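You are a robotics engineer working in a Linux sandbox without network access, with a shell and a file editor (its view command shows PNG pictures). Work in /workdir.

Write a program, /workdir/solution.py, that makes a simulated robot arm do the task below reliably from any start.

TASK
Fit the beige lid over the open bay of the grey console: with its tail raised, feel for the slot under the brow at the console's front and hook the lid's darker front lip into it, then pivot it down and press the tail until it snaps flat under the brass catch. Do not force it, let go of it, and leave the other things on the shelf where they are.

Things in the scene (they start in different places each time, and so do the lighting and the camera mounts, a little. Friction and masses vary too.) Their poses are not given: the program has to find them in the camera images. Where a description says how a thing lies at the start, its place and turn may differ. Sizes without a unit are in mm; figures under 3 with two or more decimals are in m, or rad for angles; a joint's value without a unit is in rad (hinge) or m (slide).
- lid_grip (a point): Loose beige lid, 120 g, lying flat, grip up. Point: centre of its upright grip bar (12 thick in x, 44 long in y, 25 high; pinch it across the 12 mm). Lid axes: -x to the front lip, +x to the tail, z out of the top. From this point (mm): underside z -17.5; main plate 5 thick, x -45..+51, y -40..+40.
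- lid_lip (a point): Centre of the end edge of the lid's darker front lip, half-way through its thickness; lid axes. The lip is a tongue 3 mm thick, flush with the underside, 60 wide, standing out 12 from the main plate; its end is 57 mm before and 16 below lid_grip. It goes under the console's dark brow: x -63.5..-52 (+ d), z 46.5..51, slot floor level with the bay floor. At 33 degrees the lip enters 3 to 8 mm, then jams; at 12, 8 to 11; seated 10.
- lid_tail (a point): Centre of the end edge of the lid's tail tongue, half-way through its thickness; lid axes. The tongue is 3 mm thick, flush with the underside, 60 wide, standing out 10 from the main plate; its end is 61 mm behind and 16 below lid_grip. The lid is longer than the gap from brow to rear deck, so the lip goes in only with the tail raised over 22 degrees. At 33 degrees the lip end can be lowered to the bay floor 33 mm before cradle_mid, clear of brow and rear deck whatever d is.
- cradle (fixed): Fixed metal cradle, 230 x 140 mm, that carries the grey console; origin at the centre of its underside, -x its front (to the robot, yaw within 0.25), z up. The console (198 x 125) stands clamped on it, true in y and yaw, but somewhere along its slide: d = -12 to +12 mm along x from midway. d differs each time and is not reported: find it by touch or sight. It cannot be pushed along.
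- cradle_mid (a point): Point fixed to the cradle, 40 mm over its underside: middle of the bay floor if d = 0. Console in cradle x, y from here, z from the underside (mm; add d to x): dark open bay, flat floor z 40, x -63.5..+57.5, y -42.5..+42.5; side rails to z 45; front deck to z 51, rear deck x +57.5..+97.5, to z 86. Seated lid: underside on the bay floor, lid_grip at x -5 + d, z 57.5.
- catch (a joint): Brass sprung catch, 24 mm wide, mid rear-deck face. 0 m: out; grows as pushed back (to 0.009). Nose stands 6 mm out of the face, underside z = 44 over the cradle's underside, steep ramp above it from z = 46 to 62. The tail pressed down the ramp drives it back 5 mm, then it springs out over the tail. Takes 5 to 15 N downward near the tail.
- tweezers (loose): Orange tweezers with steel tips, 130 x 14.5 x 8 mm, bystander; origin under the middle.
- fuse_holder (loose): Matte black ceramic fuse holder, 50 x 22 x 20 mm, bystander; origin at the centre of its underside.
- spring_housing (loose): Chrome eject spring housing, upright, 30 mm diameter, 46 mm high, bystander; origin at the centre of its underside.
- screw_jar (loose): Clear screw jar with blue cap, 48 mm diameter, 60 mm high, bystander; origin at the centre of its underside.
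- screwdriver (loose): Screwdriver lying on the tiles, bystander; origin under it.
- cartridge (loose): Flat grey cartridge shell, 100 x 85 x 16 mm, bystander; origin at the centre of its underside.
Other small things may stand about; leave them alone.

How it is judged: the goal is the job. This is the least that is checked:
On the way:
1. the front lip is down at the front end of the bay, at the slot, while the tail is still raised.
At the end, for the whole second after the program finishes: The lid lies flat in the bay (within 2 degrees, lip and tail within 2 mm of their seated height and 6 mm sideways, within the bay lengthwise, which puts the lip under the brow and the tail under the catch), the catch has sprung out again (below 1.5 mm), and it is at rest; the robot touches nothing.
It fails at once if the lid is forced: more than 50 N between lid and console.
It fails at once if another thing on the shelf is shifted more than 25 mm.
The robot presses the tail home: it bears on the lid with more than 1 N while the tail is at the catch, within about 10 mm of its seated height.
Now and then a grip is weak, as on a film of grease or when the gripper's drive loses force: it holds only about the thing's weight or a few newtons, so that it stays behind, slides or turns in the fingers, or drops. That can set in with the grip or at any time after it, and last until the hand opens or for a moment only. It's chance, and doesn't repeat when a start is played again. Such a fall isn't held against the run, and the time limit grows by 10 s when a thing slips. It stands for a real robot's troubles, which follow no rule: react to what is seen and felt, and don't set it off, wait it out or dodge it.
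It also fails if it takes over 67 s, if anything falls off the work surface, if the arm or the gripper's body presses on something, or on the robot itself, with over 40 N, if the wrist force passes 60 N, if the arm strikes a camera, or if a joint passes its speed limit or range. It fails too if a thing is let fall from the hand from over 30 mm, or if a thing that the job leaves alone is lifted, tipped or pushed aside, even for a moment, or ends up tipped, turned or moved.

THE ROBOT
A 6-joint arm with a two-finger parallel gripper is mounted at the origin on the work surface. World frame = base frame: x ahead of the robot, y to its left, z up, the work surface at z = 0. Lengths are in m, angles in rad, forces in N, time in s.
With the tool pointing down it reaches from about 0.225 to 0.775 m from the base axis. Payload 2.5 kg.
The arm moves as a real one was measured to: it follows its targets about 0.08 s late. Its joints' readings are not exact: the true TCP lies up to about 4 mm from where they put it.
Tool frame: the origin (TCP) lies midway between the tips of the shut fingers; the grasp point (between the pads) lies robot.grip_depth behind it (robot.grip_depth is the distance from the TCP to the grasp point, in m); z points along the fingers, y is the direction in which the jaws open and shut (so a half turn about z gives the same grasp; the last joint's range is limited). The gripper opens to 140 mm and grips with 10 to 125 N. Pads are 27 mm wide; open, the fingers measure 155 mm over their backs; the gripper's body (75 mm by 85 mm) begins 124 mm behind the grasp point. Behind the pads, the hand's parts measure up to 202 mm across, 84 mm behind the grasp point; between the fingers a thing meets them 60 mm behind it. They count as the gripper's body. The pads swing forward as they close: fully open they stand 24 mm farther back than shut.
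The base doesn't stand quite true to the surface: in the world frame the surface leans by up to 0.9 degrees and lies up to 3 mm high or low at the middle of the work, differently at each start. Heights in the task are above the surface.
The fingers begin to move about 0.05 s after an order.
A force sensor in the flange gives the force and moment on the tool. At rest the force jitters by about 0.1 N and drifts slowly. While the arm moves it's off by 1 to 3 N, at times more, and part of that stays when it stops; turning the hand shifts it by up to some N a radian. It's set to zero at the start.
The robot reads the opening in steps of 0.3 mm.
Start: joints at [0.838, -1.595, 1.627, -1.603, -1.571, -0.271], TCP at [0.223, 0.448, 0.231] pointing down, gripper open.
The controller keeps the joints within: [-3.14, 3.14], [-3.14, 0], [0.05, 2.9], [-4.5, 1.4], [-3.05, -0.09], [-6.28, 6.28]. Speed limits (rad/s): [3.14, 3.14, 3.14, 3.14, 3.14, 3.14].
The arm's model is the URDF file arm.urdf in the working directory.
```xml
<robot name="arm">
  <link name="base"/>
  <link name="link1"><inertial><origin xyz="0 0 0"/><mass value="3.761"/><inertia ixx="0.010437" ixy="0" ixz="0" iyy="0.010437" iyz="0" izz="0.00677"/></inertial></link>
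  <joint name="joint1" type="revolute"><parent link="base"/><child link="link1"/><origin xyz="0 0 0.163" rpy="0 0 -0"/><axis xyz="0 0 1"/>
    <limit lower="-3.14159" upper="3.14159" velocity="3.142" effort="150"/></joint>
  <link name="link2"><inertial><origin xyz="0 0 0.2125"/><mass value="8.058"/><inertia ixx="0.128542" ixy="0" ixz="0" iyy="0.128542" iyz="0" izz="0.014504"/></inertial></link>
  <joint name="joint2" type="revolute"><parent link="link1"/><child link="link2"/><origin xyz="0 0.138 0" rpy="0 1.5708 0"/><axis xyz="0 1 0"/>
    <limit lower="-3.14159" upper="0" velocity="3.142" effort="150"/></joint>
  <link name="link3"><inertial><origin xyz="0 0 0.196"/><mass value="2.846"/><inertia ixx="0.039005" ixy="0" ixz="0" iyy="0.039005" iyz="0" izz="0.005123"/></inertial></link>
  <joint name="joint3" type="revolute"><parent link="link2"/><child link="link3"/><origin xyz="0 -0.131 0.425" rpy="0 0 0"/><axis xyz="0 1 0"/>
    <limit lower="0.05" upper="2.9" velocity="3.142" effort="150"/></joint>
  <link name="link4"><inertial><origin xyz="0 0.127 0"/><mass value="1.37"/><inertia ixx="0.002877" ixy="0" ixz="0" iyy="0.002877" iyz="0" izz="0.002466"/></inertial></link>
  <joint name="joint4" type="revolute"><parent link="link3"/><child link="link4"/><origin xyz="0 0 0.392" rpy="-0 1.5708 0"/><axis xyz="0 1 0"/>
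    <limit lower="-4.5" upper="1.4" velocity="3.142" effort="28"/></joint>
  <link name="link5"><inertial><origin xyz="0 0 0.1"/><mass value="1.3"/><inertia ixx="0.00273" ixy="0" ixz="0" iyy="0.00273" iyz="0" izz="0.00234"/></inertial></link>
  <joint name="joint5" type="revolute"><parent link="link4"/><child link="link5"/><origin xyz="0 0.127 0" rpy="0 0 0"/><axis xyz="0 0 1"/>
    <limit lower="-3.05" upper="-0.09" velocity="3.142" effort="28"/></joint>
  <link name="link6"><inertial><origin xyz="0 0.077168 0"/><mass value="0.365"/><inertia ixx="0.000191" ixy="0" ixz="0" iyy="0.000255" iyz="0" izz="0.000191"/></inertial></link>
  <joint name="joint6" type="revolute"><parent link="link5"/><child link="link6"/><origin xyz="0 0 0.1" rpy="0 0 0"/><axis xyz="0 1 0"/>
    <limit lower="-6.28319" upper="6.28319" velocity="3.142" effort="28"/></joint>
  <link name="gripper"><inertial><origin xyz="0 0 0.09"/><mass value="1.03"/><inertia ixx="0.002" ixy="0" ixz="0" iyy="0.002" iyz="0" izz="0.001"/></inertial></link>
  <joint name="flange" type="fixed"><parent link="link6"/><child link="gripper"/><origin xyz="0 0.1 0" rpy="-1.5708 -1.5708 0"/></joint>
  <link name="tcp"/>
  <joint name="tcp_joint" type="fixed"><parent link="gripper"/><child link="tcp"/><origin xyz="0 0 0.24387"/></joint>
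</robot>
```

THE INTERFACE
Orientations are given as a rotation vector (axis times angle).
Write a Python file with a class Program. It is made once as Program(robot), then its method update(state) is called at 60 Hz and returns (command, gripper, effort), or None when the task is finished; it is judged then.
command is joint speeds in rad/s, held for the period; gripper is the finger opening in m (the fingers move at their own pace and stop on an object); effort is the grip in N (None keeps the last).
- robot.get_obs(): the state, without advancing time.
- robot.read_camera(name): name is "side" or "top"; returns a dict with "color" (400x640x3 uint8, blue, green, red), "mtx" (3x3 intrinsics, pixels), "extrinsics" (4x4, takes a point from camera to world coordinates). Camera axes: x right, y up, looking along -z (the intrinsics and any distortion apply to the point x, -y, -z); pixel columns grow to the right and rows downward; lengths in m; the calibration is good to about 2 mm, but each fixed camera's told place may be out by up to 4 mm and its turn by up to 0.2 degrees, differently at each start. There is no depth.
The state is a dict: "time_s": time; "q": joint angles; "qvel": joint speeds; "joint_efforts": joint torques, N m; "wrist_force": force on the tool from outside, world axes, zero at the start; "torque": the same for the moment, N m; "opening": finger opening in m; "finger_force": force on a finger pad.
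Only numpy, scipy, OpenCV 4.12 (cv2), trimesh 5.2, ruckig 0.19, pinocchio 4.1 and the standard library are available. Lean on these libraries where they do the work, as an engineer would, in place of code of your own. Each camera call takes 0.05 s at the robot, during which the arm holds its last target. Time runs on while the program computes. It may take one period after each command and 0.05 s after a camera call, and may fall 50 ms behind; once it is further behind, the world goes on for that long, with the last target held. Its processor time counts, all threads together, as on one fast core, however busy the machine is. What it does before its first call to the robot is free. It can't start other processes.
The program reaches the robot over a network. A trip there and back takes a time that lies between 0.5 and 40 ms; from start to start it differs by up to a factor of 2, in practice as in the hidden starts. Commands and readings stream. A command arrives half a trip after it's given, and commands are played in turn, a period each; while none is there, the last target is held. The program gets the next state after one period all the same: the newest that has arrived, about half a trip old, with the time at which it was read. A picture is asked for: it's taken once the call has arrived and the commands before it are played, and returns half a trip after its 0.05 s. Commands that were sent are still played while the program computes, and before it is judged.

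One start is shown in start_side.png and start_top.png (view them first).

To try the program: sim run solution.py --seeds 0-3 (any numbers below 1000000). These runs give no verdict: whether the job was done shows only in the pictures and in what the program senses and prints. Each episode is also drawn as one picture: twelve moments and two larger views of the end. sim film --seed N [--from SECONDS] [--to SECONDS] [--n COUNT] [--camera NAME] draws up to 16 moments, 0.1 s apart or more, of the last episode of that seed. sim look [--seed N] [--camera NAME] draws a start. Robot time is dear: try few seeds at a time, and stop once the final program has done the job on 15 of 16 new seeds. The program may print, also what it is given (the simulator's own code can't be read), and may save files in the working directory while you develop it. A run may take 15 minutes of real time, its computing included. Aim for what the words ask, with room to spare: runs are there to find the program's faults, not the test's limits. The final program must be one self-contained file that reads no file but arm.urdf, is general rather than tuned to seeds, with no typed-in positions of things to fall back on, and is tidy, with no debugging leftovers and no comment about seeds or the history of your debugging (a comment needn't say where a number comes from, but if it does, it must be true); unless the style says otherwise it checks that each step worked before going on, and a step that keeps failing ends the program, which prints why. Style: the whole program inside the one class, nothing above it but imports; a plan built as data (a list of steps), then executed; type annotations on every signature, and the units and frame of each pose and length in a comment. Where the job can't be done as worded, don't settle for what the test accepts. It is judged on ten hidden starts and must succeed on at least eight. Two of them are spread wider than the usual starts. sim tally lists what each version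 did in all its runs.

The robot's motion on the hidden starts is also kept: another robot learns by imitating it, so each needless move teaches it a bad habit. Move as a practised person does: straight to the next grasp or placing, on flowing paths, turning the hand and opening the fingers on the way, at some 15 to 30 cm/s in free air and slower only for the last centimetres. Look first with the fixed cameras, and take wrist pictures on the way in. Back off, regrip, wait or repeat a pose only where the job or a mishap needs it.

View /workdir/start_side.png

View /workdir/start_top.png

```bash
cd /workdir; ls -la; sim --help; cat arm.urdf | head -50; nproc; python3 -V
```

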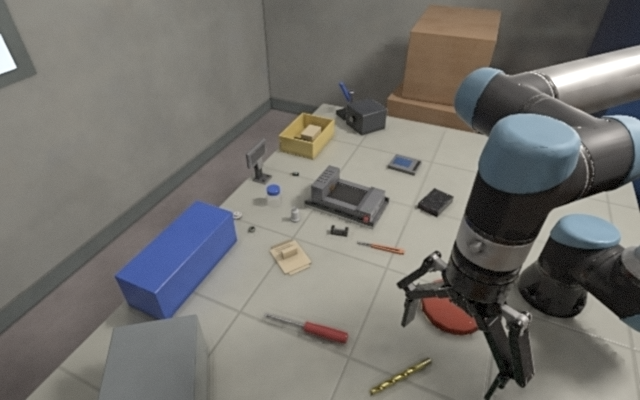

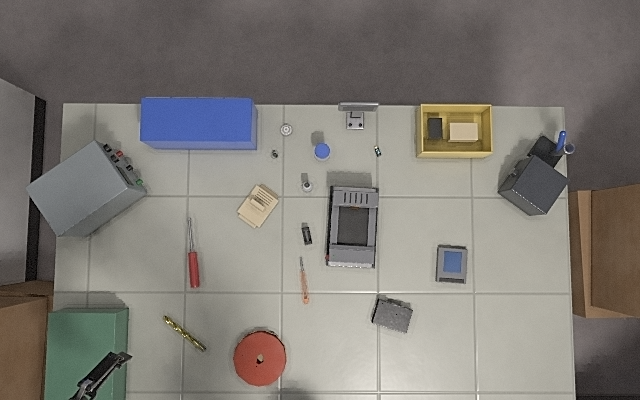

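```text
total 676
drwxr-xr-x  3 agent agent   4096 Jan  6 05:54 .
drwxr-xr-x 23 root  root    4096 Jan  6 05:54 ..
-rw-r--r--  1 agent agent   2854 Jan  1  1970 arm.urdf
drwxr-xr-x  2 agent agent   4096 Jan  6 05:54 pics
-rw-r--r--  1 agent agent 329526 Jan  1  1970 start_side.png
-rw-r--r--  1 agent agent 340141 Jan  1  1970 start_top.png
usage: sim [-h] {run,look,film,tally} ...

positional arguments:
  {run,look,film,tally}

options:
  -h, --help            show this help message and exit
<robot name="arm">
  <link name="base"/>
  <link name="link1"><inertial><origin xyz="0 0 0"/><mass value="3.761"/><inertia ixx="0.010437" ixy="0" ixz="0" iyy="0.010437" iyz="0" izz="0.00677"/></inertial></link>
  <joint name="joint1" type="revolute"><parent link="base"/><child link="link1"/><origin xyz="0 0 0.163" rpy="0 0 -0"/><axis xyz="0 0 1"/>
    <limit lower="-3.14159" upper="3.14159" velocity="3.142" effort="150"/></joint>
  <link name="link2"><inertial><origin xyz="0 0 0.2125"/><mass value="8.058"/><inertia ixx="0.128542" ixy="0" ixz="0" iyy="0.128542" iyz="0" izz="0.014504"/></inertial></link>
  <joint name="joint2" type="revolute"><parent link="link1"/><child link="link2"/><origin xyz="0 0.138 0" rpy="0 1.5708 0"/><axis xyz="0 1 0"/>
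    <limit lower="-3.14159" upper="0" velocity="3.142" effort="150"/></joint>
  <link name="link3"><inertial><origin xyz="0 0 0.196"/><mass value="2.846"/><inertia ixx="0.039005" ixy="0" ixz="0" iyy="0.039005" iyz="0" izz="0.005123"/></inertial></link>
  <joint name="joint3" type="revolute"><parent link="link2"/><child link="link3"/><origin xyz="0 -0.131 0.425" rpy="0 0 0"/><axis xyz="0 1 0"/>
    <limit lower="0.05" upper="2.9" velocity="3.142" effort="150"/></joint>
  <link name="link4"><inertial><origin xyz="0 0.127 0"/><mass value="1.37"/><inertia ixx="0.002877" ixy="0" ixz="0" iyy="0.002877" iyz="0" izz="0.002466"/></inertial></link>
  <joint name="joint4" type="revolute"><parent link="link3"/><child link="link4"/><origin xyz="0 0 0.392" rpy="-0 1.5708 0"/><axis xyz="0 1 0"/>
    <limit lower="-4.5" upper="1.4" velocity="3.142" effort="28"/></joint>
  <link name="link5"><inertial><origin xyz="0 0 0.1"/><mass value="1.3"/><inertia ixx="0.00273" ixy="0" ixz="0" iyy="0.00273" iyz="0" izz="0.00234"/></inertial></link>
  <joint name="joint5" type="revolute"><parent link="link4"/><child link="link5"/><origin xyz="0 0.127 0" rpy="0 0 0"/><axis xyz="0 0 1"/>
    <limit lower="-3.05" upper="-0.09" velocity="3.142" effort="28"/></joint>
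  <link name="link6"><inertial><origin xyz="0 0.077168 0"/><mass value="0.365"/><inertia ixx="0.000191" ixy="0" ixz="0" iyy="0.000255" iyz="0" izz="0.000191"/></inertial></link>
  <joint name="joint6" type="revolute"><parent link="link5"/><child link="link6"/><origin xyz="0 0 0.1" rpy="0 0 0"/><axis xyz="0 1 0"/>
    <limit lower="-6.28319" upper="6.28319" velocity="3.142" effort="28"/></joint>
  <link name="gripper"><inertial><origin xyz="0 0 0.09"/><mass value="1.03"/><inertia ixx="0.002" ixy="0" ixz="0" iyy="0.002" iyz="0" izz="0.001"/></inertial></link>
  <joint name="flange" type="fixed"><parent link="link6"/><child link="gripper"/><origin xyz="0 0.1 0" rpy="-1.5708 -1.5708 0"/></joint>
  <link name="tcp"/>
  <joint name="tcp_joint" type="fixed"><parent link="gripper"/><child link="tcp"/><origin xyz="0 0 0.24387"/></joint>
</robot>4
Python 3.13.15
```

```bash
cd /workdir; for c in run look film tally; do sim $c --help; done; ls pics
cat > probe.py <<'E'
import numpy as np, pickle, time, os
class Program:
    def __init__(self, robot):
        self.r=robot
        print([a for a in dir(robot) if not a.startswith('_')], robot.grip_depth)
        d={n:robot.read_camera(n) for n in ('top','side')}
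        d['obs']=robot.get_obs()
        os.makedirs('data',exist_ok=True)
        k=len(os.listdir('data'))
        pickle.dump(d,open(f'data/{k:03d}_{os.getpid()}.pkl','wb'))
        np.set_printoptions(precision=4,suppress=True)
        for n in ('top','side'): print(n,{k:v for k,v in d[n].items() if k!='color'})
        print(d['obs'])
    def update(self,s): return None
E
time sim run probe.py --seeds 0-1; ls data pics
```

```text
usage: sim run [-h] [--seeds SEEDS] [--film] program

positional arguments:
  program

options:
  -h, --help     show this help message and exit
  --seeds SEEDS
  --film
usage: sim look [-h] [--seed SEED] [--camera CAMERA]

options:
  -h, --help       show this help message and exit
  --seed SEED
  --camera CAMERA
usage: sim film [-h] [--seed SEED] [--from START] [--to STOP] [--n N]
                [--camera CAMERA]

options:
  -h, --help       show this help message and exit
  --seed SEED
  --from START
  --to STOP
  --n N
  --camera CAMERA
usage: sim tally [-h] [program]

positional arguments:
  program

options:
  -h, --help  show this help message and exit
seed 0: ran (1.4 s)
  peaks (forces smoothed over 0.04 s; joint_speed as a share of its limit): {'wrist_N': 0.02, 'joint_speed': 0.0}
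  printed:
    ['Unreachable', 'get_obs', 'grip_depth', 'read_camera'] 0.0188
    top {'mtx': array([[412.6923,   0.    , 320.5758],
           [  0.    , 412.6923, 205.3939],
           [  0.    ,   0.    ,   1.    ]]), 'extrinsics': array([[-0.0059,  0.9952, -0.0975,  0.5352],
           [-1.    , -0.0065, -0.0055, -0.0301],
           [-0.0062,  0.0974,  0.9952,  1.2033],
           [ 0.    ,  0.    ,  0.    ,  1.    ]])}
    side {'mtx': array([[398.9187,   0.    , 312.4369],
           [  0.    , 398.9187, 201.4702],
           [  0.    ,   0.    ,   1.    ]]), 'extrinsics': array([[-0.9032,  0.2716, -0.3325,  0.2588],
           [-0.4292, -0.551 ,  0.7157,  0.8175],
           [ 0.0111,  0.7891,  0.6142,  0.7776],
           [ 0.    ,  0.    ,  0.    ,  1.    ]])}
    {'time_s': 0.1, 'q': array([ 0.8377, -1.5945,  1.6272, -1.6035, -1.5708, -0.2713]), 'qvel': array([ 0.    ,  0.0004, -0.0003,  0.0003,  0.0008,  0.    ]), 'joint_efforts': array([ -0.0437, -22.8569, -23.7083,  -2.6356,  -0.0125,   0.0069]), 'wrist_force': array([-0.02  , -0.2047,  0.0798]), 'torque': array([-0.0079, -0.0009,  0.0116]), 'finger_force': 0.0, 'opening': 0.14007}
seed 1: ran (1.4 s)
  peaks (forces smoothed over 0.04 s; joint_speed as a share of its limit): {'wrist_N': 0.02, 'joint_speed': 0.0}
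  printed:
    ['Unreachable', 'get_obs', 'grip_depth', 'read_camera'] 0.0188
    top {'mtx': array([[412.6923,   0.    , 320.5758],
           [  0.    , 412.6923, 205.3939],
           [  0.    ,   0.    ,   1.    ]]), 'extrinsics': array([[-0.0205,  0.9954, -0.0936,  0.5342],
           [-0.9998, -0.0203,  0.0026, -0.0096],
           [ 0.0007,  0.0936,  0.9956,  1.2253],
           [ 0.    ,  0.    ,  0.    ,  1.    ]])}
    side {'mtx': array([[398.9187,   0.    , 312.4369],
           [  0.    , 398.9187, 201.4702],
           [  0.    ,   0.    ,   1.    ]]), 'extrinsics': array([[-0.915 ,  0.245 , -0.3205,  0.2675],
           [-0.4034, -0.5674,  0.7179,  0.8395],
           [-0.006 ,  0.7861,  0.618 ,  0.787 ],
           [ 0.    ,  0.    ,  0.    ,  1.    ]])}
    {'time_s': 0.1, 'q': array([ 0.8377, -1.5945,  1.6272, -1.6035, -1.5708, -0.2713]), 'qvel': array([ 0.0006, -0.0001,  0.0006,  0.0003, -0.0002,  0.0003]), 'joint_efforts': array([ -0.3489, -22.2188, -23.7511,  -2.6726,  -0.0213,   0.0026]), 'wrist_force': array([ 0.3079, -0.0523,  0.0704]), 'torque': array([-0.0056,  0.0028, -0.0081]), 'finger_force': 0.0, 'opening': 0.14007}
2 run
data:
000_949.pkl
001_950.pkl

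pics:

real	0m6.068s
user	0m0.034s
sys	0m0.009s
```

```bash
cd /workdir; sed -i '/print/d' probe.py; sim run probe.py --seeds 2-23 | grep -c ran; ls data
cat > view.py <<'E'
import pickle,glob,cv2,numpy as np
D=[pickle.load(open(f,'rb')) for f in sorted(glob.glob('data/*.pkl'))]
for n in('top','side'):
  ims=[d[n]['color'] for d in D[:12]]
  cv2.imwrite(f'pics/all_{n}.png',np.vstack([np.hstack(ims[i:i+3]) for i in range(0,12,3)]))
E
python3 view.py
```

View /workdir/pics/all_top.png

View /workdir/pics/all_side.png

```text
22
000_949.pkl
001_950.pkl
002_1152.pkl
003_1156.pkl
004_1155.pkl
005_1158.pkl
006_1516.pkl
007_1513.pkl
008_1519.pkl
009_1522.pkl
010_1876.pkl
011_1873.pkl
012_1879.pkl
013_1882.pkl
014_2213.pkl
015_2236.pkl
016_2239.pkl
017_2242.pkl
018_2534.pkl
019_2596.pkl
020_2599.pkl
021_2602.pkl
022_2867.pkl
023_2914.pkl
```

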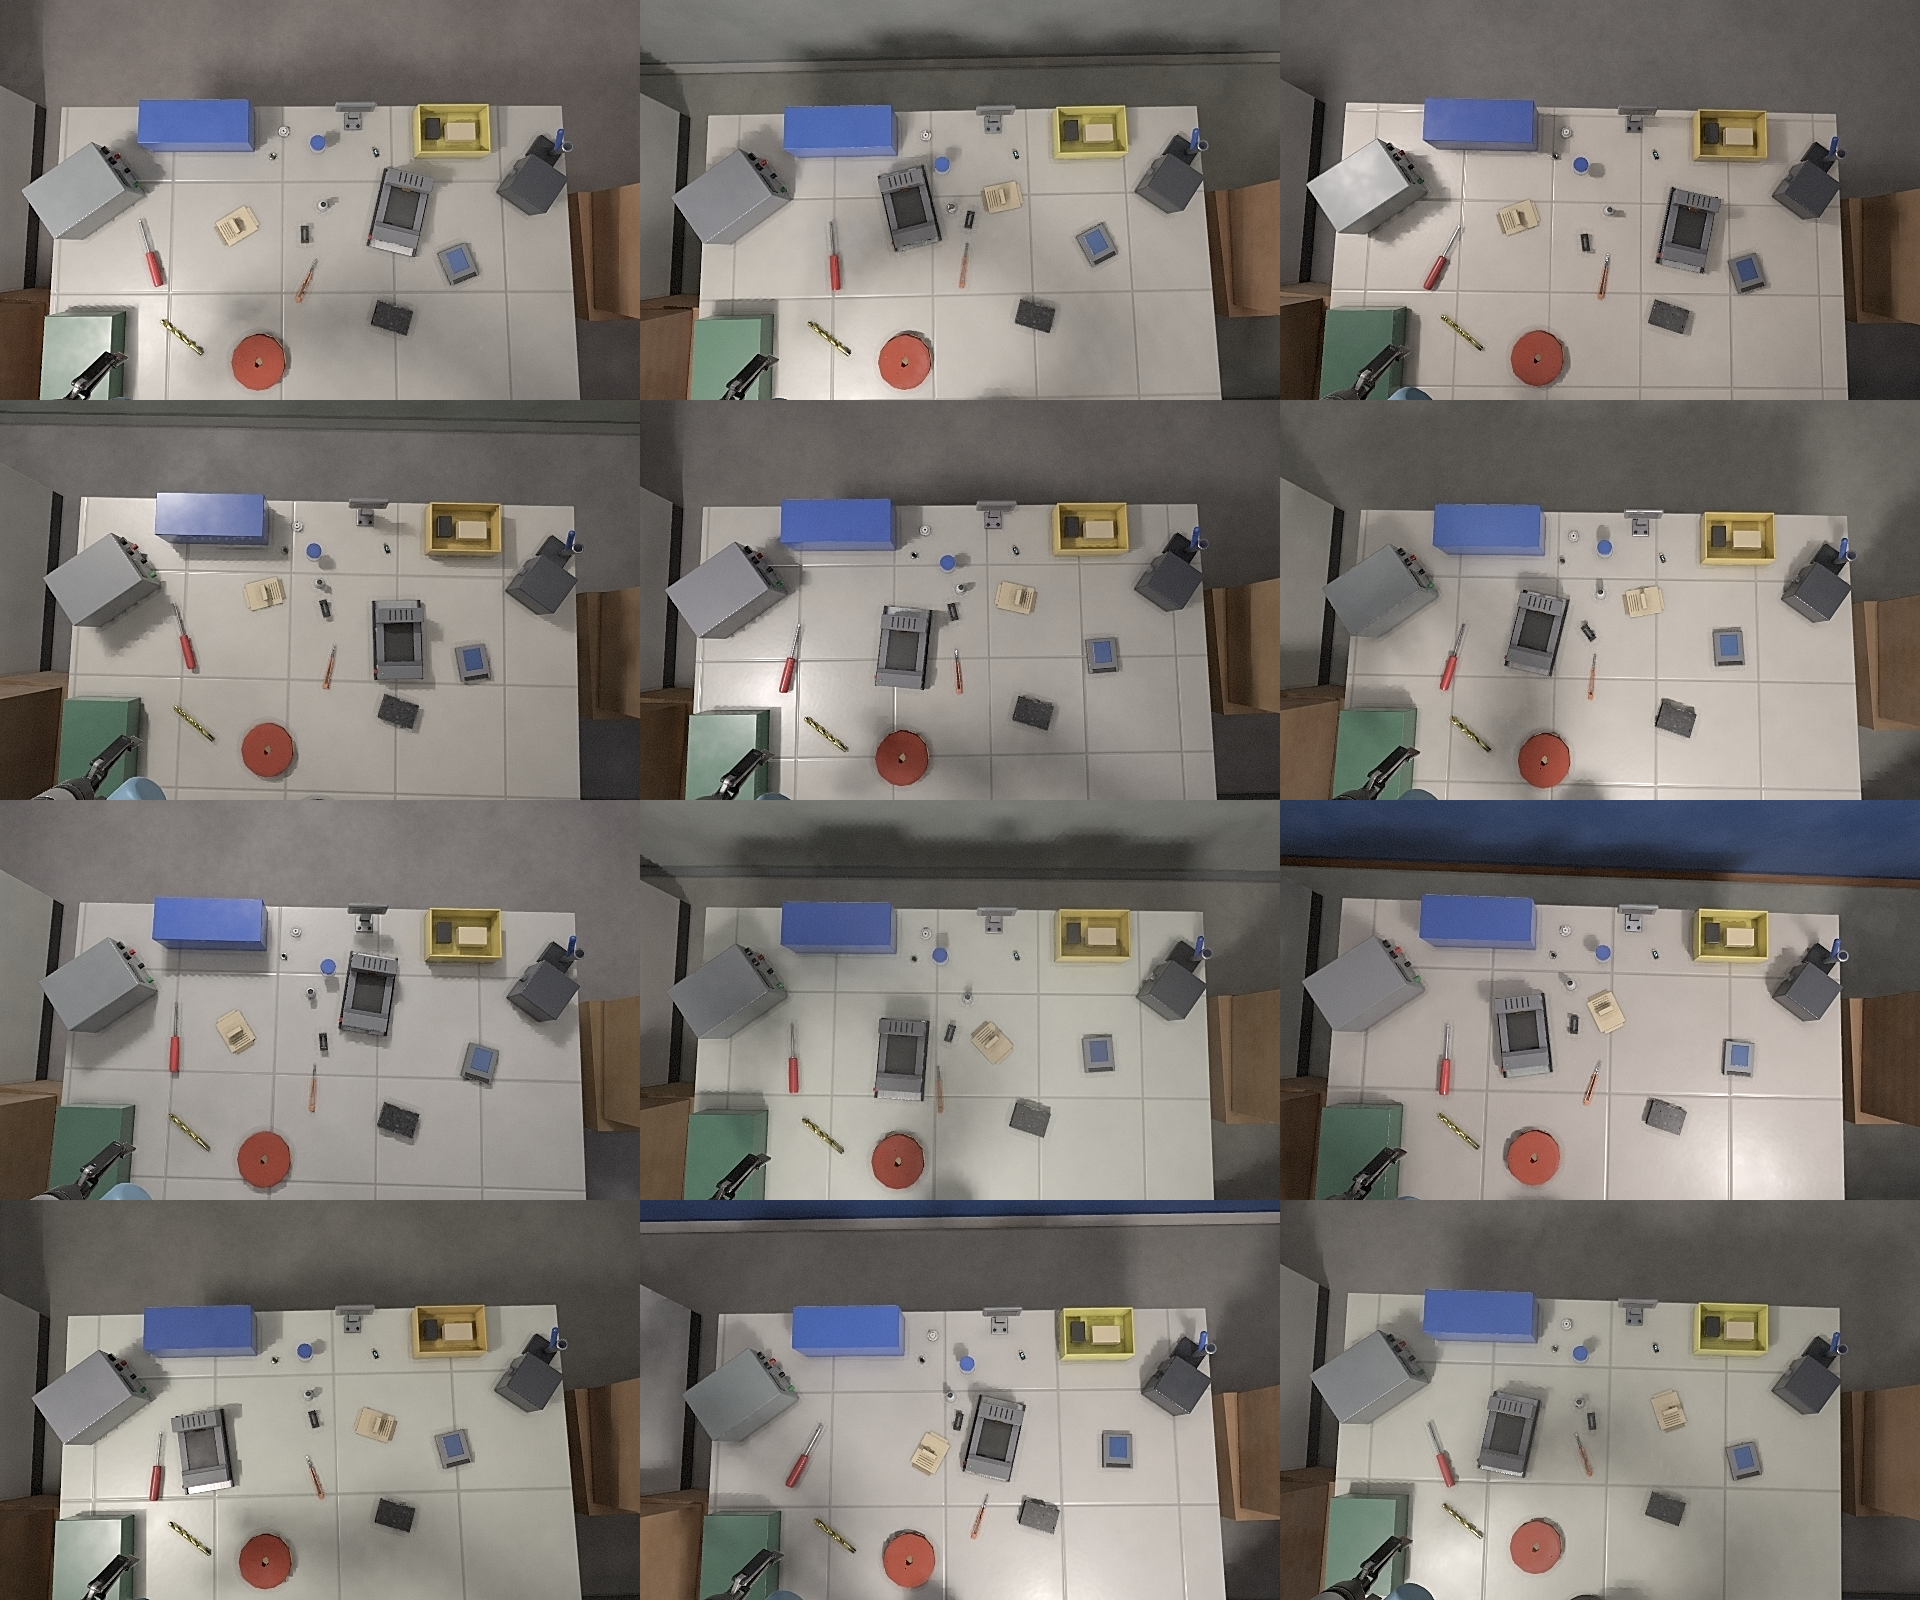

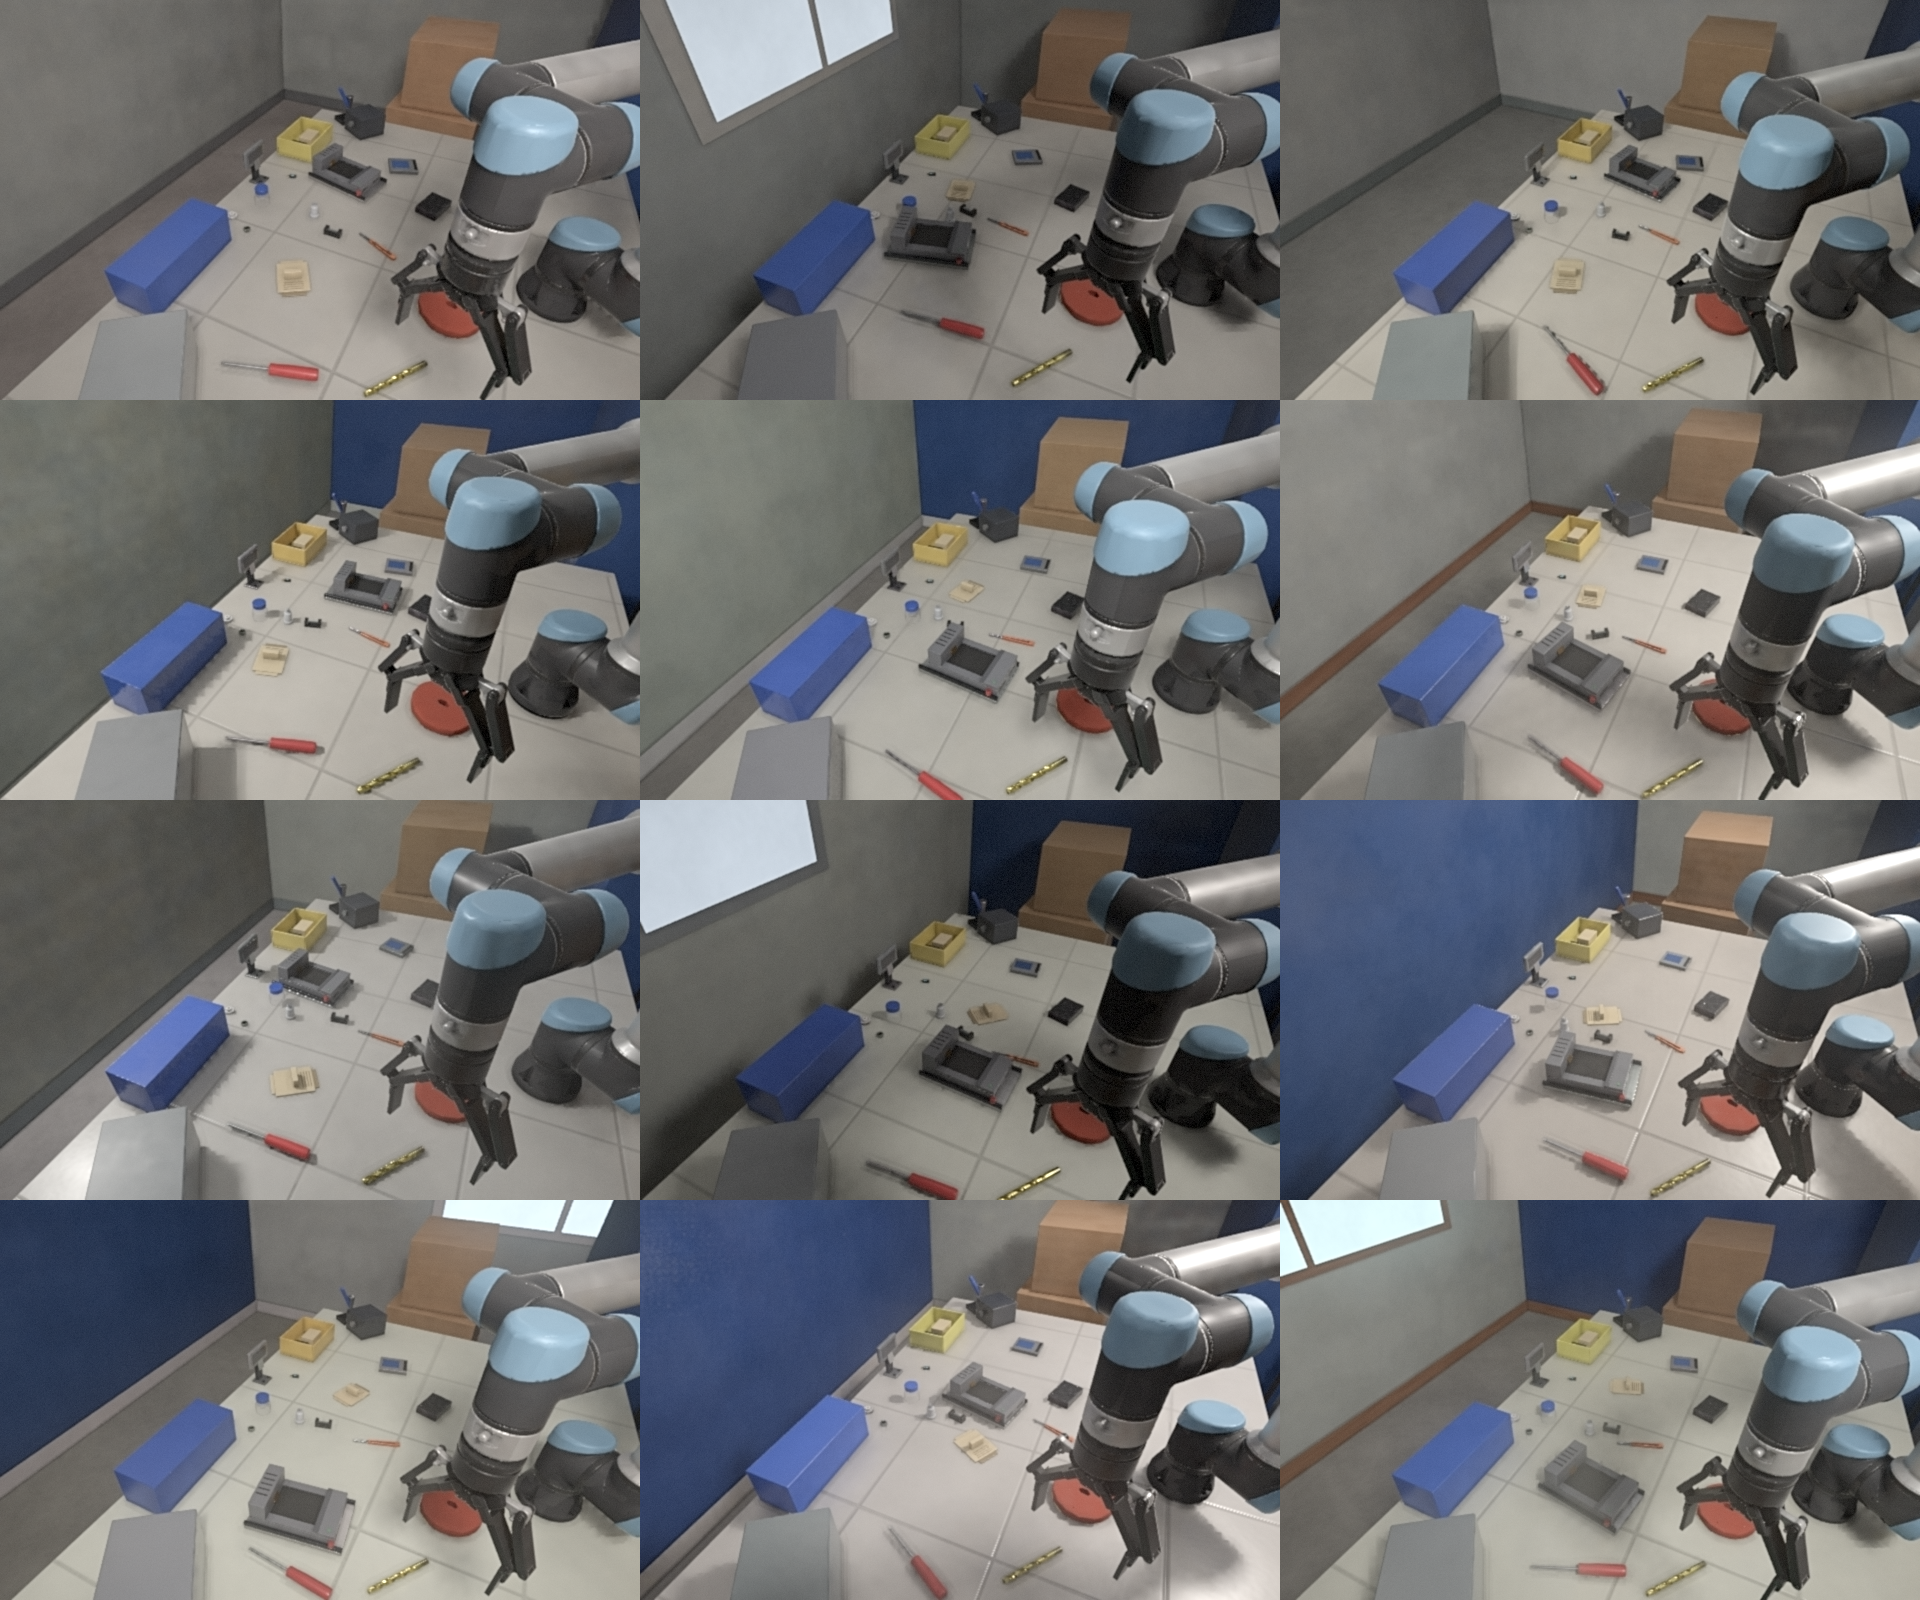

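```bash
cd /workdir; cat > vis.py <<'E'
import pickle,glob,cv2,numpy as np
D=[pickle.load(open(f,'rb')) for f in sorted(glob.glob('data/*.pkl'))]
def proj(c,P):
    E=np.linalg.inv(c['extrinsics']); p=(P@E[:3,:3].T+E[:3,3])*[1,-1,-1]; p=p@c['mtx'].T; return p[...,:2]/p[...,2:]
def rect(c,z,x0,x1,y0,y1,s,interp=cv2.INTER_CUBIC):
    X,Y=np.meshgrid(np.arange(x0,x1,s),np.arange(y1,y0,-s))
    uv=proj(c,np.stack([X,Y,X*0+z],-1)).astype(np.float32)
    return cv2.remap(c['color'],uv[...,0],uv[...,1],interp)
E
cat > v2.py <<'E'
from vis import *
def crop(im,c,r,k): return cv2.resize(im[c[1]-r:c[1]+r,c[0]-r:c[0]+r],None,fx=k,fy=k,interpolation=cv2.INTER_CUBIC)
con=[(0,(400,210),(348,172)),(3,(398,240),(364,187)),(8,(243,235),(310,267))]
rows=[np.hstack([crop(D[i]['top']['color'],a,60,5) for i,a,b in con]),np.hstack([crop(D[i]['side']['color'],b,60,5) for i,a,b in con])]
cv2.imwrite('pics/con.png',np.vstack(rows))
l=[(0,(236,226),(293,278)),(6,(236,232),(293,281)),(8,(326,211),(321,215))]
rows=[np.hstack([crop(D[i]['top']['color'],a,30,10) for i,a,b in l]),np.hstack([crop(D[i]['side']['color'],b,30,10) for i,a,b in l])]
cv2.imwrite('pics/lid.png',np.vstack(rows))
E
python3 v2.py
```

View /workdir/pics/con.png

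View /workdir/pics/lid.png

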